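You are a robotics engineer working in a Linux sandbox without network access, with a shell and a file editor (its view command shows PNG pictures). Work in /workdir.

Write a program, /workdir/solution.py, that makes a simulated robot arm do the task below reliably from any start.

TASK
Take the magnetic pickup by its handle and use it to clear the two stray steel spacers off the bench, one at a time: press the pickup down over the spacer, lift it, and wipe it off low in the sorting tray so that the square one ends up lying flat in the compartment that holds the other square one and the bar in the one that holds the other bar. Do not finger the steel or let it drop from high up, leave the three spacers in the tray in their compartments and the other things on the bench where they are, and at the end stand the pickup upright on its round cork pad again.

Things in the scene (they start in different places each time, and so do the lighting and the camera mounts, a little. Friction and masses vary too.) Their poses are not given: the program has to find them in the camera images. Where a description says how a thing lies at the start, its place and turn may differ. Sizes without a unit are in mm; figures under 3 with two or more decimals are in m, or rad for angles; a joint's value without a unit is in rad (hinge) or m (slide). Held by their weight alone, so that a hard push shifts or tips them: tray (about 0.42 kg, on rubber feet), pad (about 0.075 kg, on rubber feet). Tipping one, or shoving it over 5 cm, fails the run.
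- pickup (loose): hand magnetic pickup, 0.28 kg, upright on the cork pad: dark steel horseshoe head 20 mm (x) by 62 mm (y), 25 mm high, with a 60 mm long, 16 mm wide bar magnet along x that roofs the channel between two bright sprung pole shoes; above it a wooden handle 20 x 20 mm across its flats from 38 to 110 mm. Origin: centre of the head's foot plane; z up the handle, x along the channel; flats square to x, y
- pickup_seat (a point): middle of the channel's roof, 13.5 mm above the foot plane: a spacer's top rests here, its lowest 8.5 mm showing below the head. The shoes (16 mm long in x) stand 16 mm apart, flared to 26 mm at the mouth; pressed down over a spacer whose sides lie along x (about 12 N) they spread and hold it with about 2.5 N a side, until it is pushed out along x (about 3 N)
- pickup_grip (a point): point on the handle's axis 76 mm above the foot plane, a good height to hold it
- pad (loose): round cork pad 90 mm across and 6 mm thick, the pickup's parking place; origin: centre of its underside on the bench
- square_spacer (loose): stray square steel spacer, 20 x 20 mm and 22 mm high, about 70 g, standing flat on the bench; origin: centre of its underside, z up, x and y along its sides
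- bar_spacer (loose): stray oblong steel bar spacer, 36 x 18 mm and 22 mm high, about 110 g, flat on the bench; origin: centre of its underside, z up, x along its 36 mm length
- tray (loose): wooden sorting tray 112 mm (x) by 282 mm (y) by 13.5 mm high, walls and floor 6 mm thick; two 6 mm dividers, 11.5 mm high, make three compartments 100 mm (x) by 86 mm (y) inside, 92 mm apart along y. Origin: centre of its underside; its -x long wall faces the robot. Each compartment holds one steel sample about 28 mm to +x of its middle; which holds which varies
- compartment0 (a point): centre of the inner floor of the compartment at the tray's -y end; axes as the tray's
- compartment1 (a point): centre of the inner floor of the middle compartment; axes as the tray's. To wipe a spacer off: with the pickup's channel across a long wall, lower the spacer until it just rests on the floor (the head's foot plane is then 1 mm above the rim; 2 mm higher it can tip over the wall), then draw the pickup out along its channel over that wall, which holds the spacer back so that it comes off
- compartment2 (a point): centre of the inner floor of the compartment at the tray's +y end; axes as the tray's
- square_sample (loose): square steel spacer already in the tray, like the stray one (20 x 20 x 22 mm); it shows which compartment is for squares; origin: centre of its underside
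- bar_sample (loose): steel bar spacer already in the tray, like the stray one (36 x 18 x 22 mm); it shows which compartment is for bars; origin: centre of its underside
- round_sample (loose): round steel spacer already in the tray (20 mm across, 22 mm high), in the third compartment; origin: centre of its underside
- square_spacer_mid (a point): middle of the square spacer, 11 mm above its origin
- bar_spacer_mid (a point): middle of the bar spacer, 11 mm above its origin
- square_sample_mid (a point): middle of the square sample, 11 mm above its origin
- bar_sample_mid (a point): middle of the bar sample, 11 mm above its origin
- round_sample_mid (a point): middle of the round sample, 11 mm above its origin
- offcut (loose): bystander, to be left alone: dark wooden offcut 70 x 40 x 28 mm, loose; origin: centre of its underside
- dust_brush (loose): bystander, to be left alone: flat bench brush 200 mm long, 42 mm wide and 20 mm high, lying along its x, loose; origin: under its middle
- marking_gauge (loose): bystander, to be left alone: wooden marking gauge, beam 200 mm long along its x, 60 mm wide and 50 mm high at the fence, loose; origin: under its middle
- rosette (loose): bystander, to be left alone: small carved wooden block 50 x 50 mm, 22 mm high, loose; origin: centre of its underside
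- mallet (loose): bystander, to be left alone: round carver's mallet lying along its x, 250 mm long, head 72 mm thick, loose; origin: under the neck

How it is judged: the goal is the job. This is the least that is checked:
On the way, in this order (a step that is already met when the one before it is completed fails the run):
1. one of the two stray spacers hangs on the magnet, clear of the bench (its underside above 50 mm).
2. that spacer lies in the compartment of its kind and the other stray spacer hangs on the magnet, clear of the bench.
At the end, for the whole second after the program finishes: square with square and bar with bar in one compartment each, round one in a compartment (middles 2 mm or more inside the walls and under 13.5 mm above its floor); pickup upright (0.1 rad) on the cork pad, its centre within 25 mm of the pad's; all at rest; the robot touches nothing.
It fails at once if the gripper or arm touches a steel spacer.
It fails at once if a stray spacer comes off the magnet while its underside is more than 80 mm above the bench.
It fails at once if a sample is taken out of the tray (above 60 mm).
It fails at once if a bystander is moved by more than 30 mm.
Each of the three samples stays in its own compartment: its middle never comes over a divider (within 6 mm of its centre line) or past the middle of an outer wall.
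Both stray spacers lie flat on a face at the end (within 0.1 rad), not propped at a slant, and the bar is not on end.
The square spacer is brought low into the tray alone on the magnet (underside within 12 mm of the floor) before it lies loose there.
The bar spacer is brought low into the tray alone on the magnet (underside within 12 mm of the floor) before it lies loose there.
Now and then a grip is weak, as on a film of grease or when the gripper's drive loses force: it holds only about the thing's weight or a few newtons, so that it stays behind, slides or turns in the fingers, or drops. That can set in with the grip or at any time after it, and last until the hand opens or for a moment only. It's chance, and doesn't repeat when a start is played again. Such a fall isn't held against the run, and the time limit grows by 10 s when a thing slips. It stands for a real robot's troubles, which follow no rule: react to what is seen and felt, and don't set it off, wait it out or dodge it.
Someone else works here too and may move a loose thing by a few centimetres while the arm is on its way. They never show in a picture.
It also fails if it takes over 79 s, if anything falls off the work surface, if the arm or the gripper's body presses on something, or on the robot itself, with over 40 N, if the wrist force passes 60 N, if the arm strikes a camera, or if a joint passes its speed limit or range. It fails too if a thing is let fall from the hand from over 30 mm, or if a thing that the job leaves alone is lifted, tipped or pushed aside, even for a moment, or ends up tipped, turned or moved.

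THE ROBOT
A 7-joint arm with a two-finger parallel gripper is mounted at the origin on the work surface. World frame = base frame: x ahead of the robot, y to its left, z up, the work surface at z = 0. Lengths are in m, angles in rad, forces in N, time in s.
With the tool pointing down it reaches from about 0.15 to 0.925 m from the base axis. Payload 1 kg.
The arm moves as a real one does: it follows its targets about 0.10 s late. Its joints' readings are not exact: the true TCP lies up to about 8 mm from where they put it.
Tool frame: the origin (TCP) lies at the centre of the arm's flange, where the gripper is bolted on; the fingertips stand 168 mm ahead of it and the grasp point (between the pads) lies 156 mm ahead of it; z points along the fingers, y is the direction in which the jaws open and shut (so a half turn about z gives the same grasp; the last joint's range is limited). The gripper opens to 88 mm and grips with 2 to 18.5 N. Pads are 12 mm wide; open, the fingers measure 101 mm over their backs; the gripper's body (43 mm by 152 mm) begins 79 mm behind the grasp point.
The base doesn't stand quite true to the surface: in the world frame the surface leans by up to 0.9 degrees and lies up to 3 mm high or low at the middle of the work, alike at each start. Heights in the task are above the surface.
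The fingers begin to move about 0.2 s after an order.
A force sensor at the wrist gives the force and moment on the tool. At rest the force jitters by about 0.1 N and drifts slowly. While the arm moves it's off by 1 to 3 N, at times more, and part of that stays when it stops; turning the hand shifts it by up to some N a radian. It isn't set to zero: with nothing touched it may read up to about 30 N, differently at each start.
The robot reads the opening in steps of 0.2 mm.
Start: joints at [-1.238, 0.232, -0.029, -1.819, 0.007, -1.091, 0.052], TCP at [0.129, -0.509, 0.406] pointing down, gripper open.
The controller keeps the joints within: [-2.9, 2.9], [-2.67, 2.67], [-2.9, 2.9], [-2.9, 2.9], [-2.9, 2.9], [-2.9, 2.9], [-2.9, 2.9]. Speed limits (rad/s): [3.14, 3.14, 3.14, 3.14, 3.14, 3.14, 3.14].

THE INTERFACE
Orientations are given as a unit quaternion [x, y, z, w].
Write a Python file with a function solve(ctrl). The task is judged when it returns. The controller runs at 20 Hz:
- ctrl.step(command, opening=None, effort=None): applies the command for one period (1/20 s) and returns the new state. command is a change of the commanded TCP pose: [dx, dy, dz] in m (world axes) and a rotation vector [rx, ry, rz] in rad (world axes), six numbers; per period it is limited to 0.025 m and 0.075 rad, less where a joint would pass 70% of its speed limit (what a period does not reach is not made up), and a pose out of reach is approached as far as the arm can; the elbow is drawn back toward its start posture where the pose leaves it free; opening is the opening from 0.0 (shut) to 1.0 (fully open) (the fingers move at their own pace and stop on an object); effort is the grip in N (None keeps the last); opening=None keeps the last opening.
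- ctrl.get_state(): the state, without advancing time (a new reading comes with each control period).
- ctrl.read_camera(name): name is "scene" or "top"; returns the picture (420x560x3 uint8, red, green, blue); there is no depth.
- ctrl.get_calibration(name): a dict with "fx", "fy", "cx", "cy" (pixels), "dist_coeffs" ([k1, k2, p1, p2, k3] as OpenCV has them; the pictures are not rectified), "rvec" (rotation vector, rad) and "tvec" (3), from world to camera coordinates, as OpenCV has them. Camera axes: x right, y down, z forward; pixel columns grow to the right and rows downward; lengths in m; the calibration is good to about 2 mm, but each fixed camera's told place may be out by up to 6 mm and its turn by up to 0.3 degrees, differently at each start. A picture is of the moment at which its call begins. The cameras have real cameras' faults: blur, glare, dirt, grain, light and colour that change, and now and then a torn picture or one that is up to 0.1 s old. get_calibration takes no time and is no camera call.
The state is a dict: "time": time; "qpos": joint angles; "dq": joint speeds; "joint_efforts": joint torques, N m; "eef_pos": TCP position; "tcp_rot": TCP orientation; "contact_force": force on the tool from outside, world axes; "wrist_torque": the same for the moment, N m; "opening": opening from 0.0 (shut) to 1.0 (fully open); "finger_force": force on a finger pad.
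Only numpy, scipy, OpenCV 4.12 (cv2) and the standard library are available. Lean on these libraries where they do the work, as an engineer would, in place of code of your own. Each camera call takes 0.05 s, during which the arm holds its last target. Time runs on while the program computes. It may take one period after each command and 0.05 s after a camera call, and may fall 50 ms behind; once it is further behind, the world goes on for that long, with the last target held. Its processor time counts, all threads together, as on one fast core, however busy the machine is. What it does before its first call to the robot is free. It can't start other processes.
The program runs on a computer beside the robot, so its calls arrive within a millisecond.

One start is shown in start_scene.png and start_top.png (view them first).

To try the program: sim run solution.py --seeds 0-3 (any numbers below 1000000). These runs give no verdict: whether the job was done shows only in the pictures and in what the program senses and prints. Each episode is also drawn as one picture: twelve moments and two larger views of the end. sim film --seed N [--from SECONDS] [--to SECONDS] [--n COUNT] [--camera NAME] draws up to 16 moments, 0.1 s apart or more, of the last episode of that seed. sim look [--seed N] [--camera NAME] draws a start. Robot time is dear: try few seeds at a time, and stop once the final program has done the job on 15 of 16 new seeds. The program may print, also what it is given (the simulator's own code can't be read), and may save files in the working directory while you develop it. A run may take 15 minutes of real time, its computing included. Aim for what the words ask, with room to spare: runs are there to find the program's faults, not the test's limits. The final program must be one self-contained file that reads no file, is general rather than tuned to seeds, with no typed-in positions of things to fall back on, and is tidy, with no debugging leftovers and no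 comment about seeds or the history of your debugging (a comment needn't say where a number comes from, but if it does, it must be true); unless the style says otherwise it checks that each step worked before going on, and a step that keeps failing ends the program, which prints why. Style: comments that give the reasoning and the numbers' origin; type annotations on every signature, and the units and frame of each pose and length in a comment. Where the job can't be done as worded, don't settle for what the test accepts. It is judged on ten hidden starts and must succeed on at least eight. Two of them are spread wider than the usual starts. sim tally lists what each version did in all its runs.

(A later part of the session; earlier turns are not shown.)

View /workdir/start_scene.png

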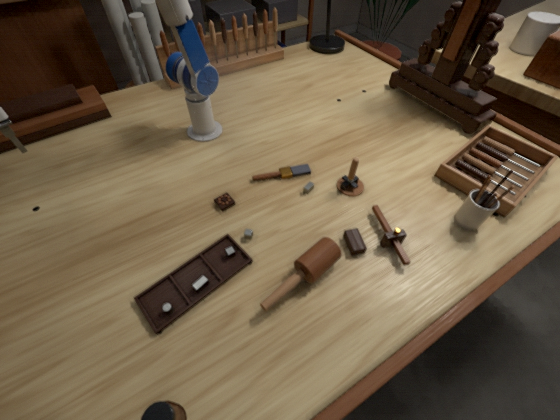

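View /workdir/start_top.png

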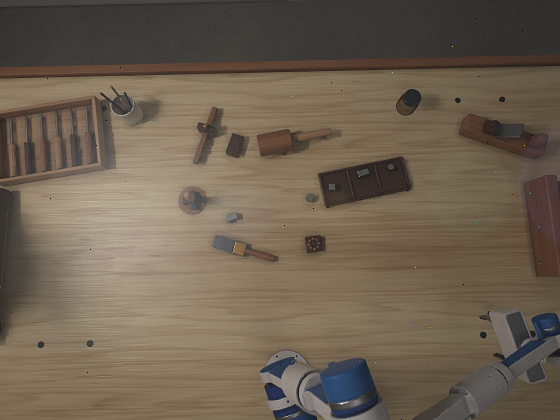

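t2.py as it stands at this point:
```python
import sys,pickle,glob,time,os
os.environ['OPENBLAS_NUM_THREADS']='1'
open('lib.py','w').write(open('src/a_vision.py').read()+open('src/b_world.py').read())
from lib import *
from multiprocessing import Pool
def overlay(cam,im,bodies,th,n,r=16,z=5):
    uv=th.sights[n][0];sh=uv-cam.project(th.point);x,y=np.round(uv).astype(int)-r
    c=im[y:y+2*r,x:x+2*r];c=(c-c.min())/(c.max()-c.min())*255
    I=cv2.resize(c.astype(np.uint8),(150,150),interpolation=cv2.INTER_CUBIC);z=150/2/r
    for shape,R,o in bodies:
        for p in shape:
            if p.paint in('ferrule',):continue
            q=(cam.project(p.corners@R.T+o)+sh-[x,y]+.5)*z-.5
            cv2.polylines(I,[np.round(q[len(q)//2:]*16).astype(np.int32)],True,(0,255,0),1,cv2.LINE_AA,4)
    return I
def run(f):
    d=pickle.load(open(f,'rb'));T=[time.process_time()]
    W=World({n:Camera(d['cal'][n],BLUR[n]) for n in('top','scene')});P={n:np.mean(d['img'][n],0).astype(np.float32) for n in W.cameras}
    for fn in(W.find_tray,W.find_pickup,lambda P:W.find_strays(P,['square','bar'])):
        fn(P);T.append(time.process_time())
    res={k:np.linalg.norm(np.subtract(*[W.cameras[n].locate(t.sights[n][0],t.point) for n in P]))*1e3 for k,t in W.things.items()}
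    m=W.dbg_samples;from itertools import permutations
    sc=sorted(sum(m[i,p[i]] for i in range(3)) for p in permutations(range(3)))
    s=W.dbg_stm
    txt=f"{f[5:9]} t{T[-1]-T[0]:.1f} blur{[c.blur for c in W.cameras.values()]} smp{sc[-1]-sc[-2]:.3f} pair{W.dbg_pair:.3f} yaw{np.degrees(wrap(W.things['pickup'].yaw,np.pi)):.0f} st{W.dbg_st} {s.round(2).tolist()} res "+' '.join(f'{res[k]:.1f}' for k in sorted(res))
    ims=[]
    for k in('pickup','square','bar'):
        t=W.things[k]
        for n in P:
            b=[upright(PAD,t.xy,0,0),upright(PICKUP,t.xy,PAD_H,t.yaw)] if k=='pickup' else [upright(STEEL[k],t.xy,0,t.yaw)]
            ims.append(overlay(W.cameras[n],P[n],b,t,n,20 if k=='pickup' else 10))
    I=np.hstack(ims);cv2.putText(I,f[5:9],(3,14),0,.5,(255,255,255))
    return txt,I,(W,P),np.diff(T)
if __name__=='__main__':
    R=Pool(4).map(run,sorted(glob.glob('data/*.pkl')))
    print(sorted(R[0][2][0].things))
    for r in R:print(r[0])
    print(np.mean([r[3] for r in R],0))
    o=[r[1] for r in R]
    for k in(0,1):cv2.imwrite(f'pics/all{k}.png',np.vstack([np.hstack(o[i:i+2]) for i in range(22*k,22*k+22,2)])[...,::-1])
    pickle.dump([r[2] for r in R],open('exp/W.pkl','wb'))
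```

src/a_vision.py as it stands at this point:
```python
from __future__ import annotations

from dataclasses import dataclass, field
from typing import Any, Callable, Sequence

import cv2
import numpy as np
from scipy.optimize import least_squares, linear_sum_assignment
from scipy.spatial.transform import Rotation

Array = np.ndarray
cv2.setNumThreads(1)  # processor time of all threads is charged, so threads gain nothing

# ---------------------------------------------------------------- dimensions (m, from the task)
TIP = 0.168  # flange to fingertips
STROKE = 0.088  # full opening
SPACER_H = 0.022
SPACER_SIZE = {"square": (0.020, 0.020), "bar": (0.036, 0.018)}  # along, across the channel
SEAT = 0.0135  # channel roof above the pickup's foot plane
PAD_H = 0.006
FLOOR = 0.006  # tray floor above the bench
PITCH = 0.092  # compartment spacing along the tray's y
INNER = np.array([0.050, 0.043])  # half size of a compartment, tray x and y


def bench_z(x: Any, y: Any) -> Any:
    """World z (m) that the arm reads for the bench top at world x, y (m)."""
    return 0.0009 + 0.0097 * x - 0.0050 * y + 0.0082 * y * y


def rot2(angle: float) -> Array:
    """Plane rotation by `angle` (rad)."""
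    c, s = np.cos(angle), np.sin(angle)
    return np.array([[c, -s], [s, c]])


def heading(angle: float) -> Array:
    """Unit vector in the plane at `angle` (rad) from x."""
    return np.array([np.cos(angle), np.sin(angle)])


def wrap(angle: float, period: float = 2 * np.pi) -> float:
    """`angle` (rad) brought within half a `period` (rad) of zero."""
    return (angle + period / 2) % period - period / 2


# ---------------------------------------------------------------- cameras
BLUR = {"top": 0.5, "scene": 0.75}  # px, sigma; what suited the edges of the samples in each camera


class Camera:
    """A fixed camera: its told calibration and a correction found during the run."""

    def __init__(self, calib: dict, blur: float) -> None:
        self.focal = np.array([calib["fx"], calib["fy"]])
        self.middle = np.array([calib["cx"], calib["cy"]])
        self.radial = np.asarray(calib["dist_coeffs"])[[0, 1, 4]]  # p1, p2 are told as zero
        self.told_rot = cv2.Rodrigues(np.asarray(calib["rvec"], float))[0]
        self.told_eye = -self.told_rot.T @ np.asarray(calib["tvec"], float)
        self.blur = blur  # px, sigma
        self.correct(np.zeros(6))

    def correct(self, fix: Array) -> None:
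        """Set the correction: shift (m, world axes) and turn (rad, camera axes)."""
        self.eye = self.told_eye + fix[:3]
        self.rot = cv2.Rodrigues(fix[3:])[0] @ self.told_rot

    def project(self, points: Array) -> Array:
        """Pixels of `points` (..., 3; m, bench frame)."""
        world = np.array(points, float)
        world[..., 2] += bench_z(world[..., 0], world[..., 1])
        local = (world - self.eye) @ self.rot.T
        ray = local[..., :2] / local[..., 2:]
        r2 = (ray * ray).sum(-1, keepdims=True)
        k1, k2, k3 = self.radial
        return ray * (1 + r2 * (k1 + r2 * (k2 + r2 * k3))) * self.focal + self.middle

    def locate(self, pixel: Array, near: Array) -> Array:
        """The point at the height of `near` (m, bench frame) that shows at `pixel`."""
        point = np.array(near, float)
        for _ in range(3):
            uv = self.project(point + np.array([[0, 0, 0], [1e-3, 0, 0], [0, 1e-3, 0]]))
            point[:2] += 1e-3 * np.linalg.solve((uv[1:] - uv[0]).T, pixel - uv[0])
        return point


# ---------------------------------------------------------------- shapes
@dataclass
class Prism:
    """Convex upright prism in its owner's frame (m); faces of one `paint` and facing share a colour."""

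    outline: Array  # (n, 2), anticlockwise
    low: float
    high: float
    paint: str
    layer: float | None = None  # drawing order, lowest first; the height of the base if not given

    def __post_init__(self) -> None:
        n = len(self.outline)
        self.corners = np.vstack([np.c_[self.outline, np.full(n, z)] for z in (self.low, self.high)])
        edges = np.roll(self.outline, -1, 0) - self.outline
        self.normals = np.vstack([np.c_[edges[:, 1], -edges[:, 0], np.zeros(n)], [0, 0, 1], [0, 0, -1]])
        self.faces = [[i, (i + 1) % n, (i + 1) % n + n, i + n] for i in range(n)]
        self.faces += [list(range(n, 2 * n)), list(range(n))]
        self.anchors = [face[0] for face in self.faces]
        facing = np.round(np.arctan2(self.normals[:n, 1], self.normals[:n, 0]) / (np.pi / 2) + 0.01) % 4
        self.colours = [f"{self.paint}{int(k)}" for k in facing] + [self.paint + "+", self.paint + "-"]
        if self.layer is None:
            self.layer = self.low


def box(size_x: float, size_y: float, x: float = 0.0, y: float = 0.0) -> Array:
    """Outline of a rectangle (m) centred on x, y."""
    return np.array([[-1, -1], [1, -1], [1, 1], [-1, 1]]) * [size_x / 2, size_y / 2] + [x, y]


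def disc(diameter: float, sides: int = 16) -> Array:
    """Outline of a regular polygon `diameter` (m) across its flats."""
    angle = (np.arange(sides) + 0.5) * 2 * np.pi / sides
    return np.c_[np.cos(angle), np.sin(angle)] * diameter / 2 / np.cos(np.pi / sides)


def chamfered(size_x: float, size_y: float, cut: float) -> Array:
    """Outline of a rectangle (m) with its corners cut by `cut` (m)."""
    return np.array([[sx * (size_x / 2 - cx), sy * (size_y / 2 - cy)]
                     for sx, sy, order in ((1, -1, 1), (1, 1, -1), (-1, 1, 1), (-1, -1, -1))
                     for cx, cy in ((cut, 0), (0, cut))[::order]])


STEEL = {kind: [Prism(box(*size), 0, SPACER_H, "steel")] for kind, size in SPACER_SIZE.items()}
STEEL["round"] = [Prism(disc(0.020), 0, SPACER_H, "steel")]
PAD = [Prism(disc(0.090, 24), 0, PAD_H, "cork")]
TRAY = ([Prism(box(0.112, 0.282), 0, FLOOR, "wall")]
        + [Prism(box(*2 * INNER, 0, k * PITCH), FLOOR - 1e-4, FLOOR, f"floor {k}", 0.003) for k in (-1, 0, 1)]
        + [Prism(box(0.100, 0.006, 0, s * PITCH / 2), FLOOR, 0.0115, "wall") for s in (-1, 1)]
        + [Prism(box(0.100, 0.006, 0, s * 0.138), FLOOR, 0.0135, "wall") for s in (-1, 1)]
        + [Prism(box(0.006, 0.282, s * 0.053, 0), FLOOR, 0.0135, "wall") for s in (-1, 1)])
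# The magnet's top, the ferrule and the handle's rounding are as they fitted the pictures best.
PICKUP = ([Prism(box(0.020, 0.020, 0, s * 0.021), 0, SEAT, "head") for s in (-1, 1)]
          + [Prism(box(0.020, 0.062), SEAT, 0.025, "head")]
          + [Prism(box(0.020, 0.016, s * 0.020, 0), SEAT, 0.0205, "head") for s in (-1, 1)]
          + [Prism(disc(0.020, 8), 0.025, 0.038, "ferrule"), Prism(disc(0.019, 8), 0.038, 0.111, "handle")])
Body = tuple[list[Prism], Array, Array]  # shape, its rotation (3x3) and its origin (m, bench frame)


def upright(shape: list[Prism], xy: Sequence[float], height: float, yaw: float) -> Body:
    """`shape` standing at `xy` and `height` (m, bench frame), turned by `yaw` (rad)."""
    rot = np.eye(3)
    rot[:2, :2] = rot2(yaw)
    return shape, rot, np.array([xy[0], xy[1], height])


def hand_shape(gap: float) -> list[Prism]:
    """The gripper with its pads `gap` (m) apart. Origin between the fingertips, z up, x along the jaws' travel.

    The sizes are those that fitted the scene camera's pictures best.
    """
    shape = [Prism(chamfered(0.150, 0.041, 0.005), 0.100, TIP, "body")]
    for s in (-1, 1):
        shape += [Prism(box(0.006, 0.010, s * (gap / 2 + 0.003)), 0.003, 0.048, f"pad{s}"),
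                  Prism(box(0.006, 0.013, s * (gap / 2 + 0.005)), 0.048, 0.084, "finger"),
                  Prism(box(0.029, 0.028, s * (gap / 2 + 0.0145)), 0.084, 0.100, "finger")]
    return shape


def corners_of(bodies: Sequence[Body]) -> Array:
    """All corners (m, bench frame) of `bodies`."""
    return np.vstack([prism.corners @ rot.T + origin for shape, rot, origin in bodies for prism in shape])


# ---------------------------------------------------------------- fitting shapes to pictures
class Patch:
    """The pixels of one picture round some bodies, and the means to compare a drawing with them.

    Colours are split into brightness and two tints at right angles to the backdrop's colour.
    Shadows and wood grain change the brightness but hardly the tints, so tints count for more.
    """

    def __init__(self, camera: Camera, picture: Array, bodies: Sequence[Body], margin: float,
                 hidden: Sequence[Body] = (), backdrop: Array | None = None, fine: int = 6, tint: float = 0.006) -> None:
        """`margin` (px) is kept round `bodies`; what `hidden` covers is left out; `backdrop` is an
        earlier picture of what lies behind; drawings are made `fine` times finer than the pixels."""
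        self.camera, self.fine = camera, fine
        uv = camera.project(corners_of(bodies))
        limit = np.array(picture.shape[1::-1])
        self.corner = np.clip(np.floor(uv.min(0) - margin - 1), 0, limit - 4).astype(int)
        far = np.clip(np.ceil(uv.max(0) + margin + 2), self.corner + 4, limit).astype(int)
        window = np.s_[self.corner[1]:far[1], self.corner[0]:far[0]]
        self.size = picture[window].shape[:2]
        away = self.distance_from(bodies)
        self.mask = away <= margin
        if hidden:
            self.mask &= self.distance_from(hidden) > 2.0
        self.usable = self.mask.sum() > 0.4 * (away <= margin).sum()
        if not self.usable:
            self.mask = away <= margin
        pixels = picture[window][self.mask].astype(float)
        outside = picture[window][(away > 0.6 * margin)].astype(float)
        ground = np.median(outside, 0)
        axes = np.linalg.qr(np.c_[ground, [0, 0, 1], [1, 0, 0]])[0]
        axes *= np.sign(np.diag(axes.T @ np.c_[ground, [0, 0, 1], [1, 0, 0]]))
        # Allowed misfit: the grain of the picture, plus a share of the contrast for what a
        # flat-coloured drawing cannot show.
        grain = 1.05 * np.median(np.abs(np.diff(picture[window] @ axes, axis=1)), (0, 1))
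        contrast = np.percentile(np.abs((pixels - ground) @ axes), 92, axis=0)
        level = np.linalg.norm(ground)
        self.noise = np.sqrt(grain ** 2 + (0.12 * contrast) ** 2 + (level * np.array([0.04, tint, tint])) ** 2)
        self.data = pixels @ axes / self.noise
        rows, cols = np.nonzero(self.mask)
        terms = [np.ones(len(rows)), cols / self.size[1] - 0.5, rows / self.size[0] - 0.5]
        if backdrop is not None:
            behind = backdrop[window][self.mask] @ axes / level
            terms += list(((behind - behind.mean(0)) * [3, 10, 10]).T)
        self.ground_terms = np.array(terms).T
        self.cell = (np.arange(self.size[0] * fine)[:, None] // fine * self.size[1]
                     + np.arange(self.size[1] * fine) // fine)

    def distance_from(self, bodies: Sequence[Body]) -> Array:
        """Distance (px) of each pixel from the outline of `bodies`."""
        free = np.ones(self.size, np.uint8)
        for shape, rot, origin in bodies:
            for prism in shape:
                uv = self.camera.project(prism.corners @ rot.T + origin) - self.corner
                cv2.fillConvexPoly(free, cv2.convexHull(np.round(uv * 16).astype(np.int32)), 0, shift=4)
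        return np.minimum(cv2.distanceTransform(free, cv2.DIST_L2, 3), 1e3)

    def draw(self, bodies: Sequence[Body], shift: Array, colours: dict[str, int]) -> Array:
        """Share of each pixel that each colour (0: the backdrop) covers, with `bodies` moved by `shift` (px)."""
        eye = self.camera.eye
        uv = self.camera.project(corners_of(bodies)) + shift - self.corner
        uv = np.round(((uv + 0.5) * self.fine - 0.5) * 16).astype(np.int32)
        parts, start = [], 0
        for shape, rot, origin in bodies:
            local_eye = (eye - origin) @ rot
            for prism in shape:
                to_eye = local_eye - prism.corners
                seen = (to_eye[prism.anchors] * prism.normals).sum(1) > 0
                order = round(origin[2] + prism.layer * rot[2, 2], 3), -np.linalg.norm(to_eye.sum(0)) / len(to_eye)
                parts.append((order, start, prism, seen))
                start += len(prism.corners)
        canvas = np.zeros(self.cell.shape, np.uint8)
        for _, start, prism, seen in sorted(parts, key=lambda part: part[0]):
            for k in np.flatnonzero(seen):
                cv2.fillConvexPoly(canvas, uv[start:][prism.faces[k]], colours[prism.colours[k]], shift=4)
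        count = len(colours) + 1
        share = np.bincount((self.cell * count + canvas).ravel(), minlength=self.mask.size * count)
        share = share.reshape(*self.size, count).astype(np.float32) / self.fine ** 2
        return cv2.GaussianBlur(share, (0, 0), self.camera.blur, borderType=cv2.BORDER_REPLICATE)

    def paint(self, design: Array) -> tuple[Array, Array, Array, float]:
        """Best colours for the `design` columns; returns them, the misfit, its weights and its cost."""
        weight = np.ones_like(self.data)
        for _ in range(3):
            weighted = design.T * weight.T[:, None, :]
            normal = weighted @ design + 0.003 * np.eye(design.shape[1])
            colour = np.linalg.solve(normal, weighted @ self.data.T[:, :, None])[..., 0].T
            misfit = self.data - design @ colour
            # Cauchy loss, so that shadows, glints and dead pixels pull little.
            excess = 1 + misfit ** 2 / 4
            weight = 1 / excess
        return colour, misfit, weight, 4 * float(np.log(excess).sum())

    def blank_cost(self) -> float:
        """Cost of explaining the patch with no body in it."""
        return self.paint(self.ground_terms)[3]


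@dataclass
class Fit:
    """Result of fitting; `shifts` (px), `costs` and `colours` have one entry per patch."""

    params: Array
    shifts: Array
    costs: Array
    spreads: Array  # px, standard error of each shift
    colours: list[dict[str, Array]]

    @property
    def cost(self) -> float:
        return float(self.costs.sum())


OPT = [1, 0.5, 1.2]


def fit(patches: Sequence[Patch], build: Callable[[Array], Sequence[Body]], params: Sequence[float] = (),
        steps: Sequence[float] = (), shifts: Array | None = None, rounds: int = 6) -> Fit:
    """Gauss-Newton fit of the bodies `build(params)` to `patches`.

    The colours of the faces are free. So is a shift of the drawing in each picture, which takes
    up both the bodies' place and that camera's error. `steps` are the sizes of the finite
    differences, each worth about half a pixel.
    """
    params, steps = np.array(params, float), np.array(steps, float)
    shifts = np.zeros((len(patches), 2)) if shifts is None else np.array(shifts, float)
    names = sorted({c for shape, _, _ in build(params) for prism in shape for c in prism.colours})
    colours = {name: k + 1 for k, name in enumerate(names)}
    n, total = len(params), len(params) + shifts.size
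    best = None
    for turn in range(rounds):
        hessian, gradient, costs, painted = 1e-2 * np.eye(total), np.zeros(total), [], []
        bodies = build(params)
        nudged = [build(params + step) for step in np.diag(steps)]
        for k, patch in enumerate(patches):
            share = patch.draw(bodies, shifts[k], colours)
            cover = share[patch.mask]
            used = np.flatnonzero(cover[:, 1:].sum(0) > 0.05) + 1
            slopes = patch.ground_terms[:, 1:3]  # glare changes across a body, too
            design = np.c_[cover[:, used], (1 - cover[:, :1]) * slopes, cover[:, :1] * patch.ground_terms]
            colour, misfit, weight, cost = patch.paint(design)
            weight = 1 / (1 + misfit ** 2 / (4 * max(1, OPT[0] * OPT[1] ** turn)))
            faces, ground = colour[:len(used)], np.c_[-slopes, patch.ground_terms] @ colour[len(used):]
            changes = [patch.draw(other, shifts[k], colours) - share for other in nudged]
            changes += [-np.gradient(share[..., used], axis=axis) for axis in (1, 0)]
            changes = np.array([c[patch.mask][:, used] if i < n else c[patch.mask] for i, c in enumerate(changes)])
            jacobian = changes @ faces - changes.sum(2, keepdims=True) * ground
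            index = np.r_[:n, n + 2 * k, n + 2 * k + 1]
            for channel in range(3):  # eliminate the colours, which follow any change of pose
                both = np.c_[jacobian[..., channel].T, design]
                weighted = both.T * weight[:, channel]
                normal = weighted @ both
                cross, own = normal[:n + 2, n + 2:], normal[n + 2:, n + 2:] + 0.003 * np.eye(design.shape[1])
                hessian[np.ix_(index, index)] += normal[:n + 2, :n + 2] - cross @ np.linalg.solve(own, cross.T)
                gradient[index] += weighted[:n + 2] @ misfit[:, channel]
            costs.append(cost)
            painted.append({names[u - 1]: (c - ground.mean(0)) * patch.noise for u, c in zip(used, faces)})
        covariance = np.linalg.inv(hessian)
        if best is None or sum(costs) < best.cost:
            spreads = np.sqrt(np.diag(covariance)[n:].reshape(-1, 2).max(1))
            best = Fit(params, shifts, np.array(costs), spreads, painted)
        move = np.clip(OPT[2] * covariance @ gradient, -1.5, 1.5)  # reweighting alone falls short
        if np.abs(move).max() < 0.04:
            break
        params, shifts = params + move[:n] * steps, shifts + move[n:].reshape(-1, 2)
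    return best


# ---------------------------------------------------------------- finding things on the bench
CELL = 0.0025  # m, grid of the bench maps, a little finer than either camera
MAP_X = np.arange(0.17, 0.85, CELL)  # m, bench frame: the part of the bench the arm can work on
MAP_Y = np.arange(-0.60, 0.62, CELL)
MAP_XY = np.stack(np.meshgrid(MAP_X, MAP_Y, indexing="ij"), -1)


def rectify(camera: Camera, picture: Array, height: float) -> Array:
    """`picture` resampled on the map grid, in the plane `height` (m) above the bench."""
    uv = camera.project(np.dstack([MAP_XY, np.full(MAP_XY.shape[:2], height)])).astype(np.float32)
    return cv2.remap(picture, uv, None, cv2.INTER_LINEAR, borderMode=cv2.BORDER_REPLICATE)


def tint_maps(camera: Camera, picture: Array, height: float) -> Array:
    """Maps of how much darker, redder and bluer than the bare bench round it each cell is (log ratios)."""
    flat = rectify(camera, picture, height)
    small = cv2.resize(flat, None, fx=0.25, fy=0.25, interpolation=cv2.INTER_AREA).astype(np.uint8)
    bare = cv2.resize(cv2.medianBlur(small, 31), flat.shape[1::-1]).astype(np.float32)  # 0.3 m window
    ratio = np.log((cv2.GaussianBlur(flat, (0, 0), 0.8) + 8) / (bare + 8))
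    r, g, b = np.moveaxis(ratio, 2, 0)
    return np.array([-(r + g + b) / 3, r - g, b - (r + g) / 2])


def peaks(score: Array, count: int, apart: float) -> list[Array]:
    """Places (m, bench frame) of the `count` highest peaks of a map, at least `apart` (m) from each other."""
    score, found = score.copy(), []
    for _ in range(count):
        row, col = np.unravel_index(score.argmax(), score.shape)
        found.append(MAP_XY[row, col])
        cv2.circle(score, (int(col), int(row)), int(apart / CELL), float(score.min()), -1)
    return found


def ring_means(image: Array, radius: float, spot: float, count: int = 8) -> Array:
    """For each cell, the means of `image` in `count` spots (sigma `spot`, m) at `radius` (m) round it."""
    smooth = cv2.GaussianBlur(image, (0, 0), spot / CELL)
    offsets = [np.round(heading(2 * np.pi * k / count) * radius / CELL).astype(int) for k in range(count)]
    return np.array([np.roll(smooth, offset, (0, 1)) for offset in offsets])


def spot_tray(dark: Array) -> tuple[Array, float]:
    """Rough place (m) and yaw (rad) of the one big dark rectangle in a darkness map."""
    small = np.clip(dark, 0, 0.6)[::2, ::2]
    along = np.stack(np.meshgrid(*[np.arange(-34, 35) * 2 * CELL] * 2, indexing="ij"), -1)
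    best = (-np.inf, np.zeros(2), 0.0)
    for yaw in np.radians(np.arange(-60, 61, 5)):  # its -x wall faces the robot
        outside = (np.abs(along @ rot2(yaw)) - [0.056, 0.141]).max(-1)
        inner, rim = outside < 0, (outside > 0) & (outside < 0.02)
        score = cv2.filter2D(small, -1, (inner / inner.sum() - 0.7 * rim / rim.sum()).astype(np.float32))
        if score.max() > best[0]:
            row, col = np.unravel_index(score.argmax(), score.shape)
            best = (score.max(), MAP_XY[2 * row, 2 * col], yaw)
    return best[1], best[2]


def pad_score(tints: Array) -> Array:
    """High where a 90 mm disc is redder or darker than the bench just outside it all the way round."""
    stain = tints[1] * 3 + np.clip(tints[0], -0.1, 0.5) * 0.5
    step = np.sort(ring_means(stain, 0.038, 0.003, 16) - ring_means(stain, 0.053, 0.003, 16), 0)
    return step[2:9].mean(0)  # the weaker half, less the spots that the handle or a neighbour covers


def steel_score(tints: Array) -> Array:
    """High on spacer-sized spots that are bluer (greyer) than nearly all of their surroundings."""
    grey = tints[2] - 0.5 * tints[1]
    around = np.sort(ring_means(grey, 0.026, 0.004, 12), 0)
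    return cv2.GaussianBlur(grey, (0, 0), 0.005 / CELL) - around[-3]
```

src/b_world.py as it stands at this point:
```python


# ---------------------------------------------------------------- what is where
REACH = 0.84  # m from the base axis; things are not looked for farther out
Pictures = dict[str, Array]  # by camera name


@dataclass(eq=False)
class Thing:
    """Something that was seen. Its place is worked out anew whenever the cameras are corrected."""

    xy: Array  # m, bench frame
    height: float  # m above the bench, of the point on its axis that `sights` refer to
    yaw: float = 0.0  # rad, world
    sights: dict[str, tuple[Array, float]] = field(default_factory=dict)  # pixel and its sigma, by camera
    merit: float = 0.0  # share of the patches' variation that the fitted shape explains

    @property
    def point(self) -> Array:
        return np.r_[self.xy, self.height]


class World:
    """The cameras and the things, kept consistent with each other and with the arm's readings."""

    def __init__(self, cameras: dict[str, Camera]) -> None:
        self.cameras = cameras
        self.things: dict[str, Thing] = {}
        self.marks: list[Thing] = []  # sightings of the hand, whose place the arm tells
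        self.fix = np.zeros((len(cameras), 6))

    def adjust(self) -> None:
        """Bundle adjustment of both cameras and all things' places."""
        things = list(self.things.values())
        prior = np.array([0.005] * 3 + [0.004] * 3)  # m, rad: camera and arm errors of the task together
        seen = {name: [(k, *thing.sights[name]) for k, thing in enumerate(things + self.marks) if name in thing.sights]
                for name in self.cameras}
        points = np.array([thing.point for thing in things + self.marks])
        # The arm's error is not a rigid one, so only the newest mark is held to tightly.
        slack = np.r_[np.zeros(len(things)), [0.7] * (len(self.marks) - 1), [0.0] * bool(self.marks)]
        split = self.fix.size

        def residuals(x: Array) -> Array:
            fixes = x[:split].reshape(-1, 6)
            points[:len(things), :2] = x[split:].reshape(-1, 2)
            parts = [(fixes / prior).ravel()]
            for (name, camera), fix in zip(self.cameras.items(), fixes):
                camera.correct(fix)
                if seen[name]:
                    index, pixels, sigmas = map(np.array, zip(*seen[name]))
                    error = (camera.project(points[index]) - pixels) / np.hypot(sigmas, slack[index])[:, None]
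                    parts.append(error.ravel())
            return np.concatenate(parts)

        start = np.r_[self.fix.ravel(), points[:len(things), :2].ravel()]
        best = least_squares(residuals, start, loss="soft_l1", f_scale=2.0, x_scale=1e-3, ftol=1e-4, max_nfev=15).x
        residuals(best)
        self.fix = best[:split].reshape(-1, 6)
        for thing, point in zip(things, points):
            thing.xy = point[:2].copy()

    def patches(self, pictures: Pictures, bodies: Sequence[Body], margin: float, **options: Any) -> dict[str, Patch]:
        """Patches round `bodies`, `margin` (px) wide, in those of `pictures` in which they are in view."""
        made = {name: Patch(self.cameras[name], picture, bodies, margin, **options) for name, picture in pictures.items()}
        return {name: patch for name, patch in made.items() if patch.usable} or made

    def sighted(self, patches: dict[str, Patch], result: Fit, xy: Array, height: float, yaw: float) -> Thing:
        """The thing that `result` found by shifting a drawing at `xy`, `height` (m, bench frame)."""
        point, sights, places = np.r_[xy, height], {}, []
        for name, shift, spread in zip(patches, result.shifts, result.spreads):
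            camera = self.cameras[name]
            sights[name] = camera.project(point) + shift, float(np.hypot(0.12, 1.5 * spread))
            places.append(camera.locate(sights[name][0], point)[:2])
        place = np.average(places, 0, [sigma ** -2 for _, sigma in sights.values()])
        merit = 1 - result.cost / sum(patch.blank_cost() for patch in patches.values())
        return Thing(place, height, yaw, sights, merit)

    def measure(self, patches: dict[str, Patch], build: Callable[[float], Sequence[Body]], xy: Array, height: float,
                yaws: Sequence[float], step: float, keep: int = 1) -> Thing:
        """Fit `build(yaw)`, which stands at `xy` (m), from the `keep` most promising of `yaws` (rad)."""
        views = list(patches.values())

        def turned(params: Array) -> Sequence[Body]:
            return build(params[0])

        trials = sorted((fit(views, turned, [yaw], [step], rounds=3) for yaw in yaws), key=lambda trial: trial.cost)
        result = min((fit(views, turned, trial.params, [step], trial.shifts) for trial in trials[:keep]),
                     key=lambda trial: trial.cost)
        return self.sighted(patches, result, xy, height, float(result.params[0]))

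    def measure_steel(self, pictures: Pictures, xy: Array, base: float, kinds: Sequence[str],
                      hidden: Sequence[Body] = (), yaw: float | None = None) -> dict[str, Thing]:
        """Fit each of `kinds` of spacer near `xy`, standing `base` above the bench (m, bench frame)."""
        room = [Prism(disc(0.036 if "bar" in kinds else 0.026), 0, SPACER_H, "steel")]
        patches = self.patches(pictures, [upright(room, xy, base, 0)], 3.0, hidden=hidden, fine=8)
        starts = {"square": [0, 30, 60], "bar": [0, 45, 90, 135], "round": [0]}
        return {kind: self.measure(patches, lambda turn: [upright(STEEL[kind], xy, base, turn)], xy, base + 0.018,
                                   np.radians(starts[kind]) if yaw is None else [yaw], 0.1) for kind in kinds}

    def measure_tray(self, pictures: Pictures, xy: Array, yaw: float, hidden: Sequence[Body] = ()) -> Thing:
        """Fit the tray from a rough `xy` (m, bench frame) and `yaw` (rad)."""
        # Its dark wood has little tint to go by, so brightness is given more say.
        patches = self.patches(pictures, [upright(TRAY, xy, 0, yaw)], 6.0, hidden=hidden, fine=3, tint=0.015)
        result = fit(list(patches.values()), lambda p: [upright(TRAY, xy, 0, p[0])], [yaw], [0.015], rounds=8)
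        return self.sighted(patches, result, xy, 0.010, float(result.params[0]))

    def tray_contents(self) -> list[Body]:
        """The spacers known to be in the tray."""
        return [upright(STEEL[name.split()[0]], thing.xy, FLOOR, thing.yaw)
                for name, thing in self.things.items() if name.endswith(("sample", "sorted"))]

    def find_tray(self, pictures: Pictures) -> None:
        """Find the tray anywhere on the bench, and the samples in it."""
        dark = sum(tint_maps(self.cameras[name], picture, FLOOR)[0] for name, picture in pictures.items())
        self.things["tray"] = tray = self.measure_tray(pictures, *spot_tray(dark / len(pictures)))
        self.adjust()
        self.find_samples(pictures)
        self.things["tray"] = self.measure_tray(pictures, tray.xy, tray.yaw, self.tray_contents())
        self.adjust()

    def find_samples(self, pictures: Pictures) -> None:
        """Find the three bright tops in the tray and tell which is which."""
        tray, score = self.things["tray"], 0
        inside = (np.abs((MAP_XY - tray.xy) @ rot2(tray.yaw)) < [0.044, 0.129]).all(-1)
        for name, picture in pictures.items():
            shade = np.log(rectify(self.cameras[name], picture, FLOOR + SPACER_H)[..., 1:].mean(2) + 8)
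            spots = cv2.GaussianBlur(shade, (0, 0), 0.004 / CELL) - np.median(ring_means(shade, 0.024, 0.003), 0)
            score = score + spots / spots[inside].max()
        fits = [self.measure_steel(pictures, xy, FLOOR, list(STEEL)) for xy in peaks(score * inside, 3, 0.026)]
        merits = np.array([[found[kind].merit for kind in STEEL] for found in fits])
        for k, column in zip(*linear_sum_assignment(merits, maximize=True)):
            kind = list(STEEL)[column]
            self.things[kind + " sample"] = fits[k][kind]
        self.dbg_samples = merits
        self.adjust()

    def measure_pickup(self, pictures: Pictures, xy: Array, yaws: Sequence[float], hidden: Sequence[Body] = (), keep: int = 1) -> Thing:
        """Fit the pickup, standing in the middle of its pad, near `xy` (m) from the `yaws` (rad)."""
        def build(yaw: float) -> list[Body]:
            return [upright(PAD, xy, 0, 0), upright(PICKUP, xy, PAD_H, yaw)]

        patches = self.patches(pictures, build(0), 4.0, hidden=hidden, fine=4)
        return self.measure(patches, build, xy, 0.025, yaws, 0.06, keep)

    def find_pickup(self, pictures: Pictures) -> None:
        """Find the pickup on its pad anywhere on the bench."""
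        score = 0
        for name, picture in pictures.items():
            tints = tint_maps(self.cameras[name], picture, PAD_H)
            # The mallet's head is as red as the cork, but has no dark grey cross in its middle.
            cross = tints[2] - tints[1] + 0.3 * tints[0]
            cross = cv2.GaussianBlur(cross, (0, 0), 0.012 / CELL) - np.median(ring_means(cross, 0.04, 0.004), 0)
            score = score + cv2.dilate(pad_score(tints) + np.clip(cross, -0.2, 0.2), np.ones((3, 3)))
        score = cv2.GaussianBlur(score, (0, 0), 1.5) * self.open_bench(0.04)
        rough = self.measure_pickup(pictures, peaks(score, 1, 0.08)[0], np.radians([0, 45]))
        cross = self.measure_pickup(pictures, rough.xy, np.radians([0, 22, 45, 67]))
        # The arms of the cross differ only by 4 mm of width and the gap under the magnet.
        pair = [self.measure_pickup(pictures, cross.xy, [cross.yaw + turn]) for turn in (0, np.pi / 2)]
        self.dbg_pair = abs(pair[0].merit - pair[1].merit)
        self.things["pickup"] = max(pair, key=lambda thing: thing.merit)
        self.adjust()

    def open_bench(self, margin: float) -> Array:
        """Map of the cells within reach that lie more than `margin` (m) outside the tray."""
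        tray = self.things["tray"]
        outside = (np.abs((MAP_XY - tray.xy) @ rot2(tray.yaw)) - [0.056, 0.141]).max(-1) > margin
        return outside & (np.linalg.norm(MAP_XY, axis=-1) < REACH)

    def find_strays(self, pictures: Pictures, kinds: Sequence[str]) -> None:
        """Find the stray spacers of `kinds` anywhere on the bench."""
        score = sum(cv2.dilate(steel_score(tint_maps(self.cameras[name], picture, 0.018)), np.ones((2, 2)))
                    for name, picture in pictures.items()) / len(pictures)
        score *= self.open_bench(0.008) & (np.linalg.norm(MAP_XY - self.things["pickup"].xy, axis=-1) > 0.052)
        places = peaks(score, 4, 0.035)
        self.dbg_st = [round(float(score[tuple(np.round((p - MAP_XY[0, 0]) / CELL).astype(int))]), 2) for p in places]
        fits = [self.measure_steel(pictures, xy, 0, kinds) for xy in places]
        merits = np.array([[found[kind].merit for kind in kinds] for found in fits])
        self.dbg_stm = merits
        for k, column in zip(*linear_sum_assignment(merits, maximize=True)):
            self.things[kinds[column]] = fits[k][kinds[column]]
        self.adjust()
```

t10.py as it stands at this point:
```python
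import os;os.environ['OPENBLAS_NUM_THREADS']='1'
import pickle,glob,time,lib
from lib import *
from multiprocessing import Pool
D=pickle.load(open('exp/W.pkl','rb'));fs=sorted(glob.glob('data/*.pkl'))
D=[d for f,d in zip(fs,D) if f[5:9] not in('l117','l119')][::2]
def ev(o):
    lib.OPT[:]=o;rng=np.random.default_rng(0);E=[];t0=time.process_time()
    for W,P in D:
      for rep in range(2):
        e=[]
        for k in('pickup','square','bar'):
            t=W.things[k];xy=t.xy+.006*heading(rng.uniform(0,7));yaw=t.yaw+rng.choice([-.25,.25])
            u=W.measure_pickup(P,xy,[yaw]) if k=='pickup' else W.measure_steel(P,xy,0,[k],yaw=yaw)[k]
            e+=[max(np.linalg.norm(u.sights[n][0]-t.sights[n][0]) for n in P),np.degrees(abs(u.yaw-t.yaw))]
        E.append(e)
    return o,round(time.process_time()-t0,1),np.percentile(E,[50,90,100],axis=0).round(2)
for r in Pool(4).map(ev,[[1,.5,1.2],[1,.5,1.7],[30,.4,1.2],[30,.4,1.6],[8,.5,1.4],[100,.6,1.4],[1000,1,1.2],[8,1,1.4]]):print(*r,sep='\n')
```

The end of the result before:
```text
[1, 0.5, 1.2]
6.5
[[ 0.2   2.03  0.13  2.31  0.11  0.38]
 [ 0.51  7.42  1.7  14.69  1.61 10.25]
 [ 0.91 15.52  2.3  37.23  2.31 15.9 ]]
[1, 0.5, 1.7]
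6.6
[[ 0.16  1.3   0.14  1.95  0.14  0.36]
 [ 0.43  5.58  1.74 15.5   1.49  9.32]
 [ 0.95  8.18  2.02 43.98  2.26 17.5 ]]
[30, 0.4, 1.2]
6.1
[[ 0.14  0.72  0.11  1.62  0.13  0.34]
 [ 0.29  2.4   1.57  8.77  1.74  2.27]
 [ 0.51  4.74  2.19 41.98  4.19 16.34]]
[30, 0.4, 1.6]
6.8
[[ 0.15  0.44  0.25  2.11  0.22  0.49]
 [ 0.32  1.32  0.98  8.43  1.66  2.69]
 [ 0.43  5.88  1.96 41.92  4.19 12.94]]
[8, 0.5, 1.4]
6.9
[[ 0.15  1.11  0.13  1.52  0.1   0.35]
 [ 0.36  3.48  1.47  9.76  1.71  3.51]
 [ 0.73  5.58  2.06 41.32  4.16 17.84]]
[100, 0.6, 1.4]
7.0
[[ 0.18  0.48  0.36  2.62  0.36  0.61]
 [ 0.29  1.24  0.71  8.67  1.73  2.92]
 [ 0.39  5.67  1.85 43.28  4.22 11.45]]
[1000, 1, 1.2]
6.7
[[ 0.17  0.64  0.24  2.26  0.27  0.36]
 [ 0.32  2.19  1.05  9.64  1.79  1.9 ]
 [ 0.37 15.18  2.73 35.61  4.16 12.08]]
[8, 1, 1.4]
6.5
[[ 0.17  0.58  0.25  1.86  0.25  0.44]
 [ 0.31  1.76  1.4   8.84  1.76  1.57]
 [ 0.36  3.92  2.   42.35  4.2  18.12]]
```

```bash
cd /workdir; python3 - <<'E'
s=open('src/a_vision.py').read()
s=s.replace("OPT = [1, 0.5, 1.2]\n\n\n","").replace("OPT[2] * covariance @ gradient, -1.5, 1.5)  # reweighting alone falls short","1.4 * covariance @ gradient, -1.5, 1.5)  # reweighted steps fall short")
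s=s.replace("            weight = 1 / (1 + misfit ** 2 / (4 * max(1, OPT[0] * OPT[1] ** turn)))\n","            weight = 1 / (1 + misfit ** 2 / (4 * max(1.0, lenience * 0.4 ** turn)))\n")
s=s.replace("rounds: int = 6) -> Fit:","rounds: int = 6,\n        lenience: float = 30.0) -> Fit:")
s=s.replace('''each worth about half a pixel.
''','''each worth about half a pixel. The first rounds widen the robust loss by
    `lenience`, so that a drawing that starts pixels away is still drawn in.
''')
s=s.replace("colour, misfit, weight, cost = patch.paint(design)","colour, misfit, cost = patch.paint(design)").replace("return colour, misfit, weight, 4 *","return colour, misfit, 4 *").replace("-> tuple[Array, Array, Array, float]:","-> tuple[Array, Array, float]:").replace("the misfit, its weights and its cost","the misfit and its cost").replace("self.paint(self.ground_terms)[3]","self.paint(self.ground_terms)[2]")
s=s.replace("if np.abs(move).max() < 0.04:","if np.abs(move).max() < 0.04 and lenience * 0.4 ** turn <= 1:")
open('src/a_vision.py','w').write(s)
s=open('src/b_world.py').read()
a=s.index("    def measure(self");b=s.index("    def measure_tray")
s=s[:a]+'''    def measure(self, patches: dict[str, Patch], build: Callable[[float], Sequence[Body]], xy: Array, height: float,
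                yaws: Sequence[float], step: float, hop: bool = False) -> Thing:
        """Fit `build(yaw)`, drawn at `xy` (m, bench frame), from the most promising of `yaws` (rad).

        With `hop` the fit is also restarted 1.5 px to each side, since a face can lock on to a shadow.
        """
        views = list(patches.values())

        def turned(params: Array) -> Sequence[Body]:
            return build(params[0])

        best = min((fit(views, turned, [yaw], [step], rounds=4) for yaw in yaws), key=lambda trial: trial.cost)
        shifts = best.shifts
        if hop:
            hops = [best] + [fit(views, lambda _: turned(best.params), shifts=best.shifts + 1.5 * heading(angle),
                                 rounds=4, lenience=4) for angle in np.arange(4) * np.pi / 2]
            shifts = [min(hops, key=lambda trial: trial.costs[k]).shifts[k] for k in range(len(views))]
        best = fit(views, turned, best.params, [step], shifts, rounds=5, lenience=1)
        return self.sighted(patches, best, xy, height, float(best.params[0]))

    def measure_steel(self, pictures: Pictures, xy: Array, base: float, kinds: Sequence[str],
                      hidden: Sequence[Body] = (), yaw: float | None = None, hop: bool = False) -> dict[str, Thing]:
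        """Fit each of `kinds` of spacer near `xy`, standing `base` above the bench (m, bench frame)."""
        room = [Prism(disc(0.036 if "bar" in kinds else 0.026), 0, SPACER_H, "steel")]
        patches = self.patches(pictures, [upright(room, xy, base, 0)], 3.0, hidden=hidden, fine=8)
        starts = {"square": [0, 30, 60], "bar": [0, 45, 90, 135], "round": [0]}
        return {kind: self.measure(patches, lambda turn: [upright(STEEL[kind], xy, base, turn)], xy, base + 0.018,
                                   np.radians(starts[kind]) if yaw is None else [yaw], 0.1, hop) for kind in kinds}

'''+s[b:]
s=s.replace(", keep: int = 1) -> Thing",") -> Thing").replace("0.06, keep)","0.06)")
s=s.replace("self.things[kinds[column]] = fits[k][kinds[column]]","kind = kinds[column]\n            self.things[kind] = self.measure_steel(pictures, fits[k][kind].xy, 0, [kind], hop=True)[kind]")
open('src/b_world.py','w').write(s)
E
python3 t2.py | awk '{print $1,$2,$5,$6,$7,$(NF-6),$(NF-5),$(NF-4),$(NF-3),$(NF-2),$(NF-1),$NF}' 2>/dev/null | head -46
sed -i 's/lib.OPT\[:\]=o;//; s/yaw=yaw)\[k\]/hop=o)[k]/; s/^for r in Pool.*/for r in Pool(4).map(ev,[0,1]):print(*r,sep="\\n")/' t10.py; python3 t10.py
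```

```text
['bar', 'bar 'round sample', 'square', 'pickup', 'round sample', 'square', 'square sample', 'tray']
c0_8 t2.6 smp0.202 pair0.023 yaw1 1.2 0.2 0.3 0.3 0.2 1.0 1.0
c1_8 t2.7 smp0.315 pair0.047 yaw4 1.7 0.2 1.0 0.4 0.6 0.7 0.5
c2_8 t2.8 smp0.233 pair0.045 yaw-28 1.1 0.7 0.7 0.7 0.5 0.6 0.7
c3_8 t2.7 smp0.255 pair0.041 yaw-40 0.9 1.5 0.3 0.4 0.1 0.6 0.5
l100 t2.6 smp0.117 pair0.054 yaw-15 0.8 1.3 1.2 0.8 0.5 1.1 0.3
l101 t2.4 smp0.244 pair0.077 yaw17 0.9 0.5 0.2 0.6 1.5 0.6 0.5
l102 t2.7 smp0.257 pair0.043 yaw-11 1.2 1.3 0.7 1.2 2.0 0.1 2.0
l103 t2.6 smp0.230 pair0.027 yaw21 0.9 0.9 2.2 1.4 3.1 0.8 1.8
l104 t2.7 smp0.298 pair0.041 yaw3 0.8 1.2 0.9 0.5 2.8 1.8 1.1
l105 t2.5 smp0.165 pair0.041 yaw19 1.0 0.6 0.7 0.6 0.4 0.5 0.8
l106 t2.6 smp0.249 pair0.024 yaw-34 0.3 0.6 0.5 0.4 0.9 0.5 0.2
l107 t2.6 smp0.262 pair0.034 yaw-24 1.0 0.4 0.8 0.7 0.3 0.9 1.3
l108 t2.6 smp0.263 pair0.057 yaw56 0.3 0.4 0.8 0.8 1.6 0.3 1.0
l109 t2.4 smp0.234 pair0.038 yaw4 1.4 0.5 0.8 0.6 0.9 0.2 1.3
l110 t2.2 smp0.298 pair0.037 yaw-19 2.8 1.3 0.2 0.9 2.3 0.1 0.9
l111 t2.6 smp0.298 pair0.035 yaw18 1.5 1.0 1.0 0.5 0.8 0.4 1.0
l112 t2.1 smp0.170 pair0.024 yaw-65 1.3 0.6 1.2 0.3 1.9 1.0 0.5
l113 t2.3 smp0.257 pair0.024 yaw10 0.7 1.0 0.5 0.3 0.2 0.9 2.4
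l114 t2.5 smp0.268 pair0.045 yaw1 0.3 0.5 0.6 0.2 0.7 0.3 0.5
l115 t2.6 smp0.220 pair0.015 yaw-28 0.7 1.0 0.3 0.7 0.3 0.9 1.2
l116 t2.6 smp0.221 pair0.060 yaw-25 0.4 1.3 0.6 0.6 0.3 0.6 0.2
l117 t3.1 smp0.066 pair0.026 yaw13 8.1 0.2 0.7 1.3 11.7 8.5 1.3
l118 t2.8 smp0.241 pair0.028 yaw25 1.2 0.3 0.4 1.2 0.9 0.3 0.4
l119 t2.6 smp0.258 pair0.055 yaw32 0.2 0.6 0.3 0.4 0.1 0.7 0.2
l120 t2.6 smp0.157 pair0.051 yaw-1 2.7 1.5 1.3 1.1 0.6 0.5 0.9
l121 t2.3 smp0.215 pair0.033 yaw14 0.5 0.8 0.0 0.2 0.5 1.2 0.3
l122 t2.5 smp0.246 pair0.064 yaw10 0.6 0.2 0.5 0.1 1.7 0.5 0.3
l123 t2.5 smp0.140 pair0.093 yaw89 0.9 0.6 0.6 0.9 1.8 0.6 0.5
l124 t2.2 smp0.222 pair0.070 yaw-27 1.4 1.2 0.4 1.4 0.3 0.5 0.9
l125 t2.3 smp0.187 pair0.060 yaw20 1.0 0.5 0.6 0.2 0.8 0.9 0.1
l126 t2.6 smp0.259 pair0.026 yaw-31 1.4 1.1 0.7 0.4 2.1 0.4 1.2
l127 t2.6 smp0.248 pair0.038 yaw-25 0.3 0.4 0.5 0.8 0.4 0.4 0.7
l128 t2.3 smp0.153 pair0.036 yaw-12 1.7 0.7 1.4 0.3 2.3 0.5 0.6
l129 t2.6 smp0.202 pair0.038 yaw38 1.8 1.7 1.4 0.6 0.5 1.0 1.4
l130 t2.5 smp0.229 pair0.051 yaw21 0.2 0.5 0.3 0.7 0.6 0.9 0.3
l131 t2.5 smp0.255 pair0.040 yaw15 0.9 0.4 0.4 0.3 1.2 1.3 1.8
l132 t2.3 smp0.239 pair0.050 yaw39 0.5 0.5 0.5 0.3 0.8 0.6 0.4
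l133 t2.4 smp0.266 pair0.042 yaw-84 0.4 1.1 0.8 0.3 0.9 1.1 0.5
l134 t2.9 smp0.141 pair0.046 yaw-6 1.2 1.9 0.6 1.2 1.1 0.2 1.3
l135 t2.6 smp0.273 pair0.050 yaw-26 0.6 0.8 0.7 0.2 0.7 0.9 0.9
l136 t2.5 smp0.301 pair0.039 yaw-28 0.4 0.7 0.7 0.2 0.5 1.2 0.1
l137 t2.7 smp0.277 pair0.035 yaw24 0.6 0.5 0.4 0.2 0.4 0.1 0.3
l138 t2.3 smp0.176 pair0.017 yaw-18 0.6 0.5 0.1 0.8 0.8 0.2 0.8
l139 t2.4 smp0.159 pair0.015 yaw-28 2.0 0.8 1.4 1.7 0.8 0.9 1.2
0
8.5
[[ 0.13  1.14  0.1   1.42  0.1   0.43]
 [ 0.33  4.14  0.31 88.96  1.42  1.07]
 [ 0.83  6.3   2.07 91.13  3.74 16.08]]
1
11.1
[[1.300e-01 1.140e+00 8.000e-02 1.230e+00 8.000e-02 3.500e-01]
 [3.300e-01 4.140e+00 3.000e-01 8.749e+01 2.300e-01 1.270e+00]
 [8.300e-01 6.300e+00 2.050e+00 8.990e+01 4.000e+00 1.468e+01]]
```

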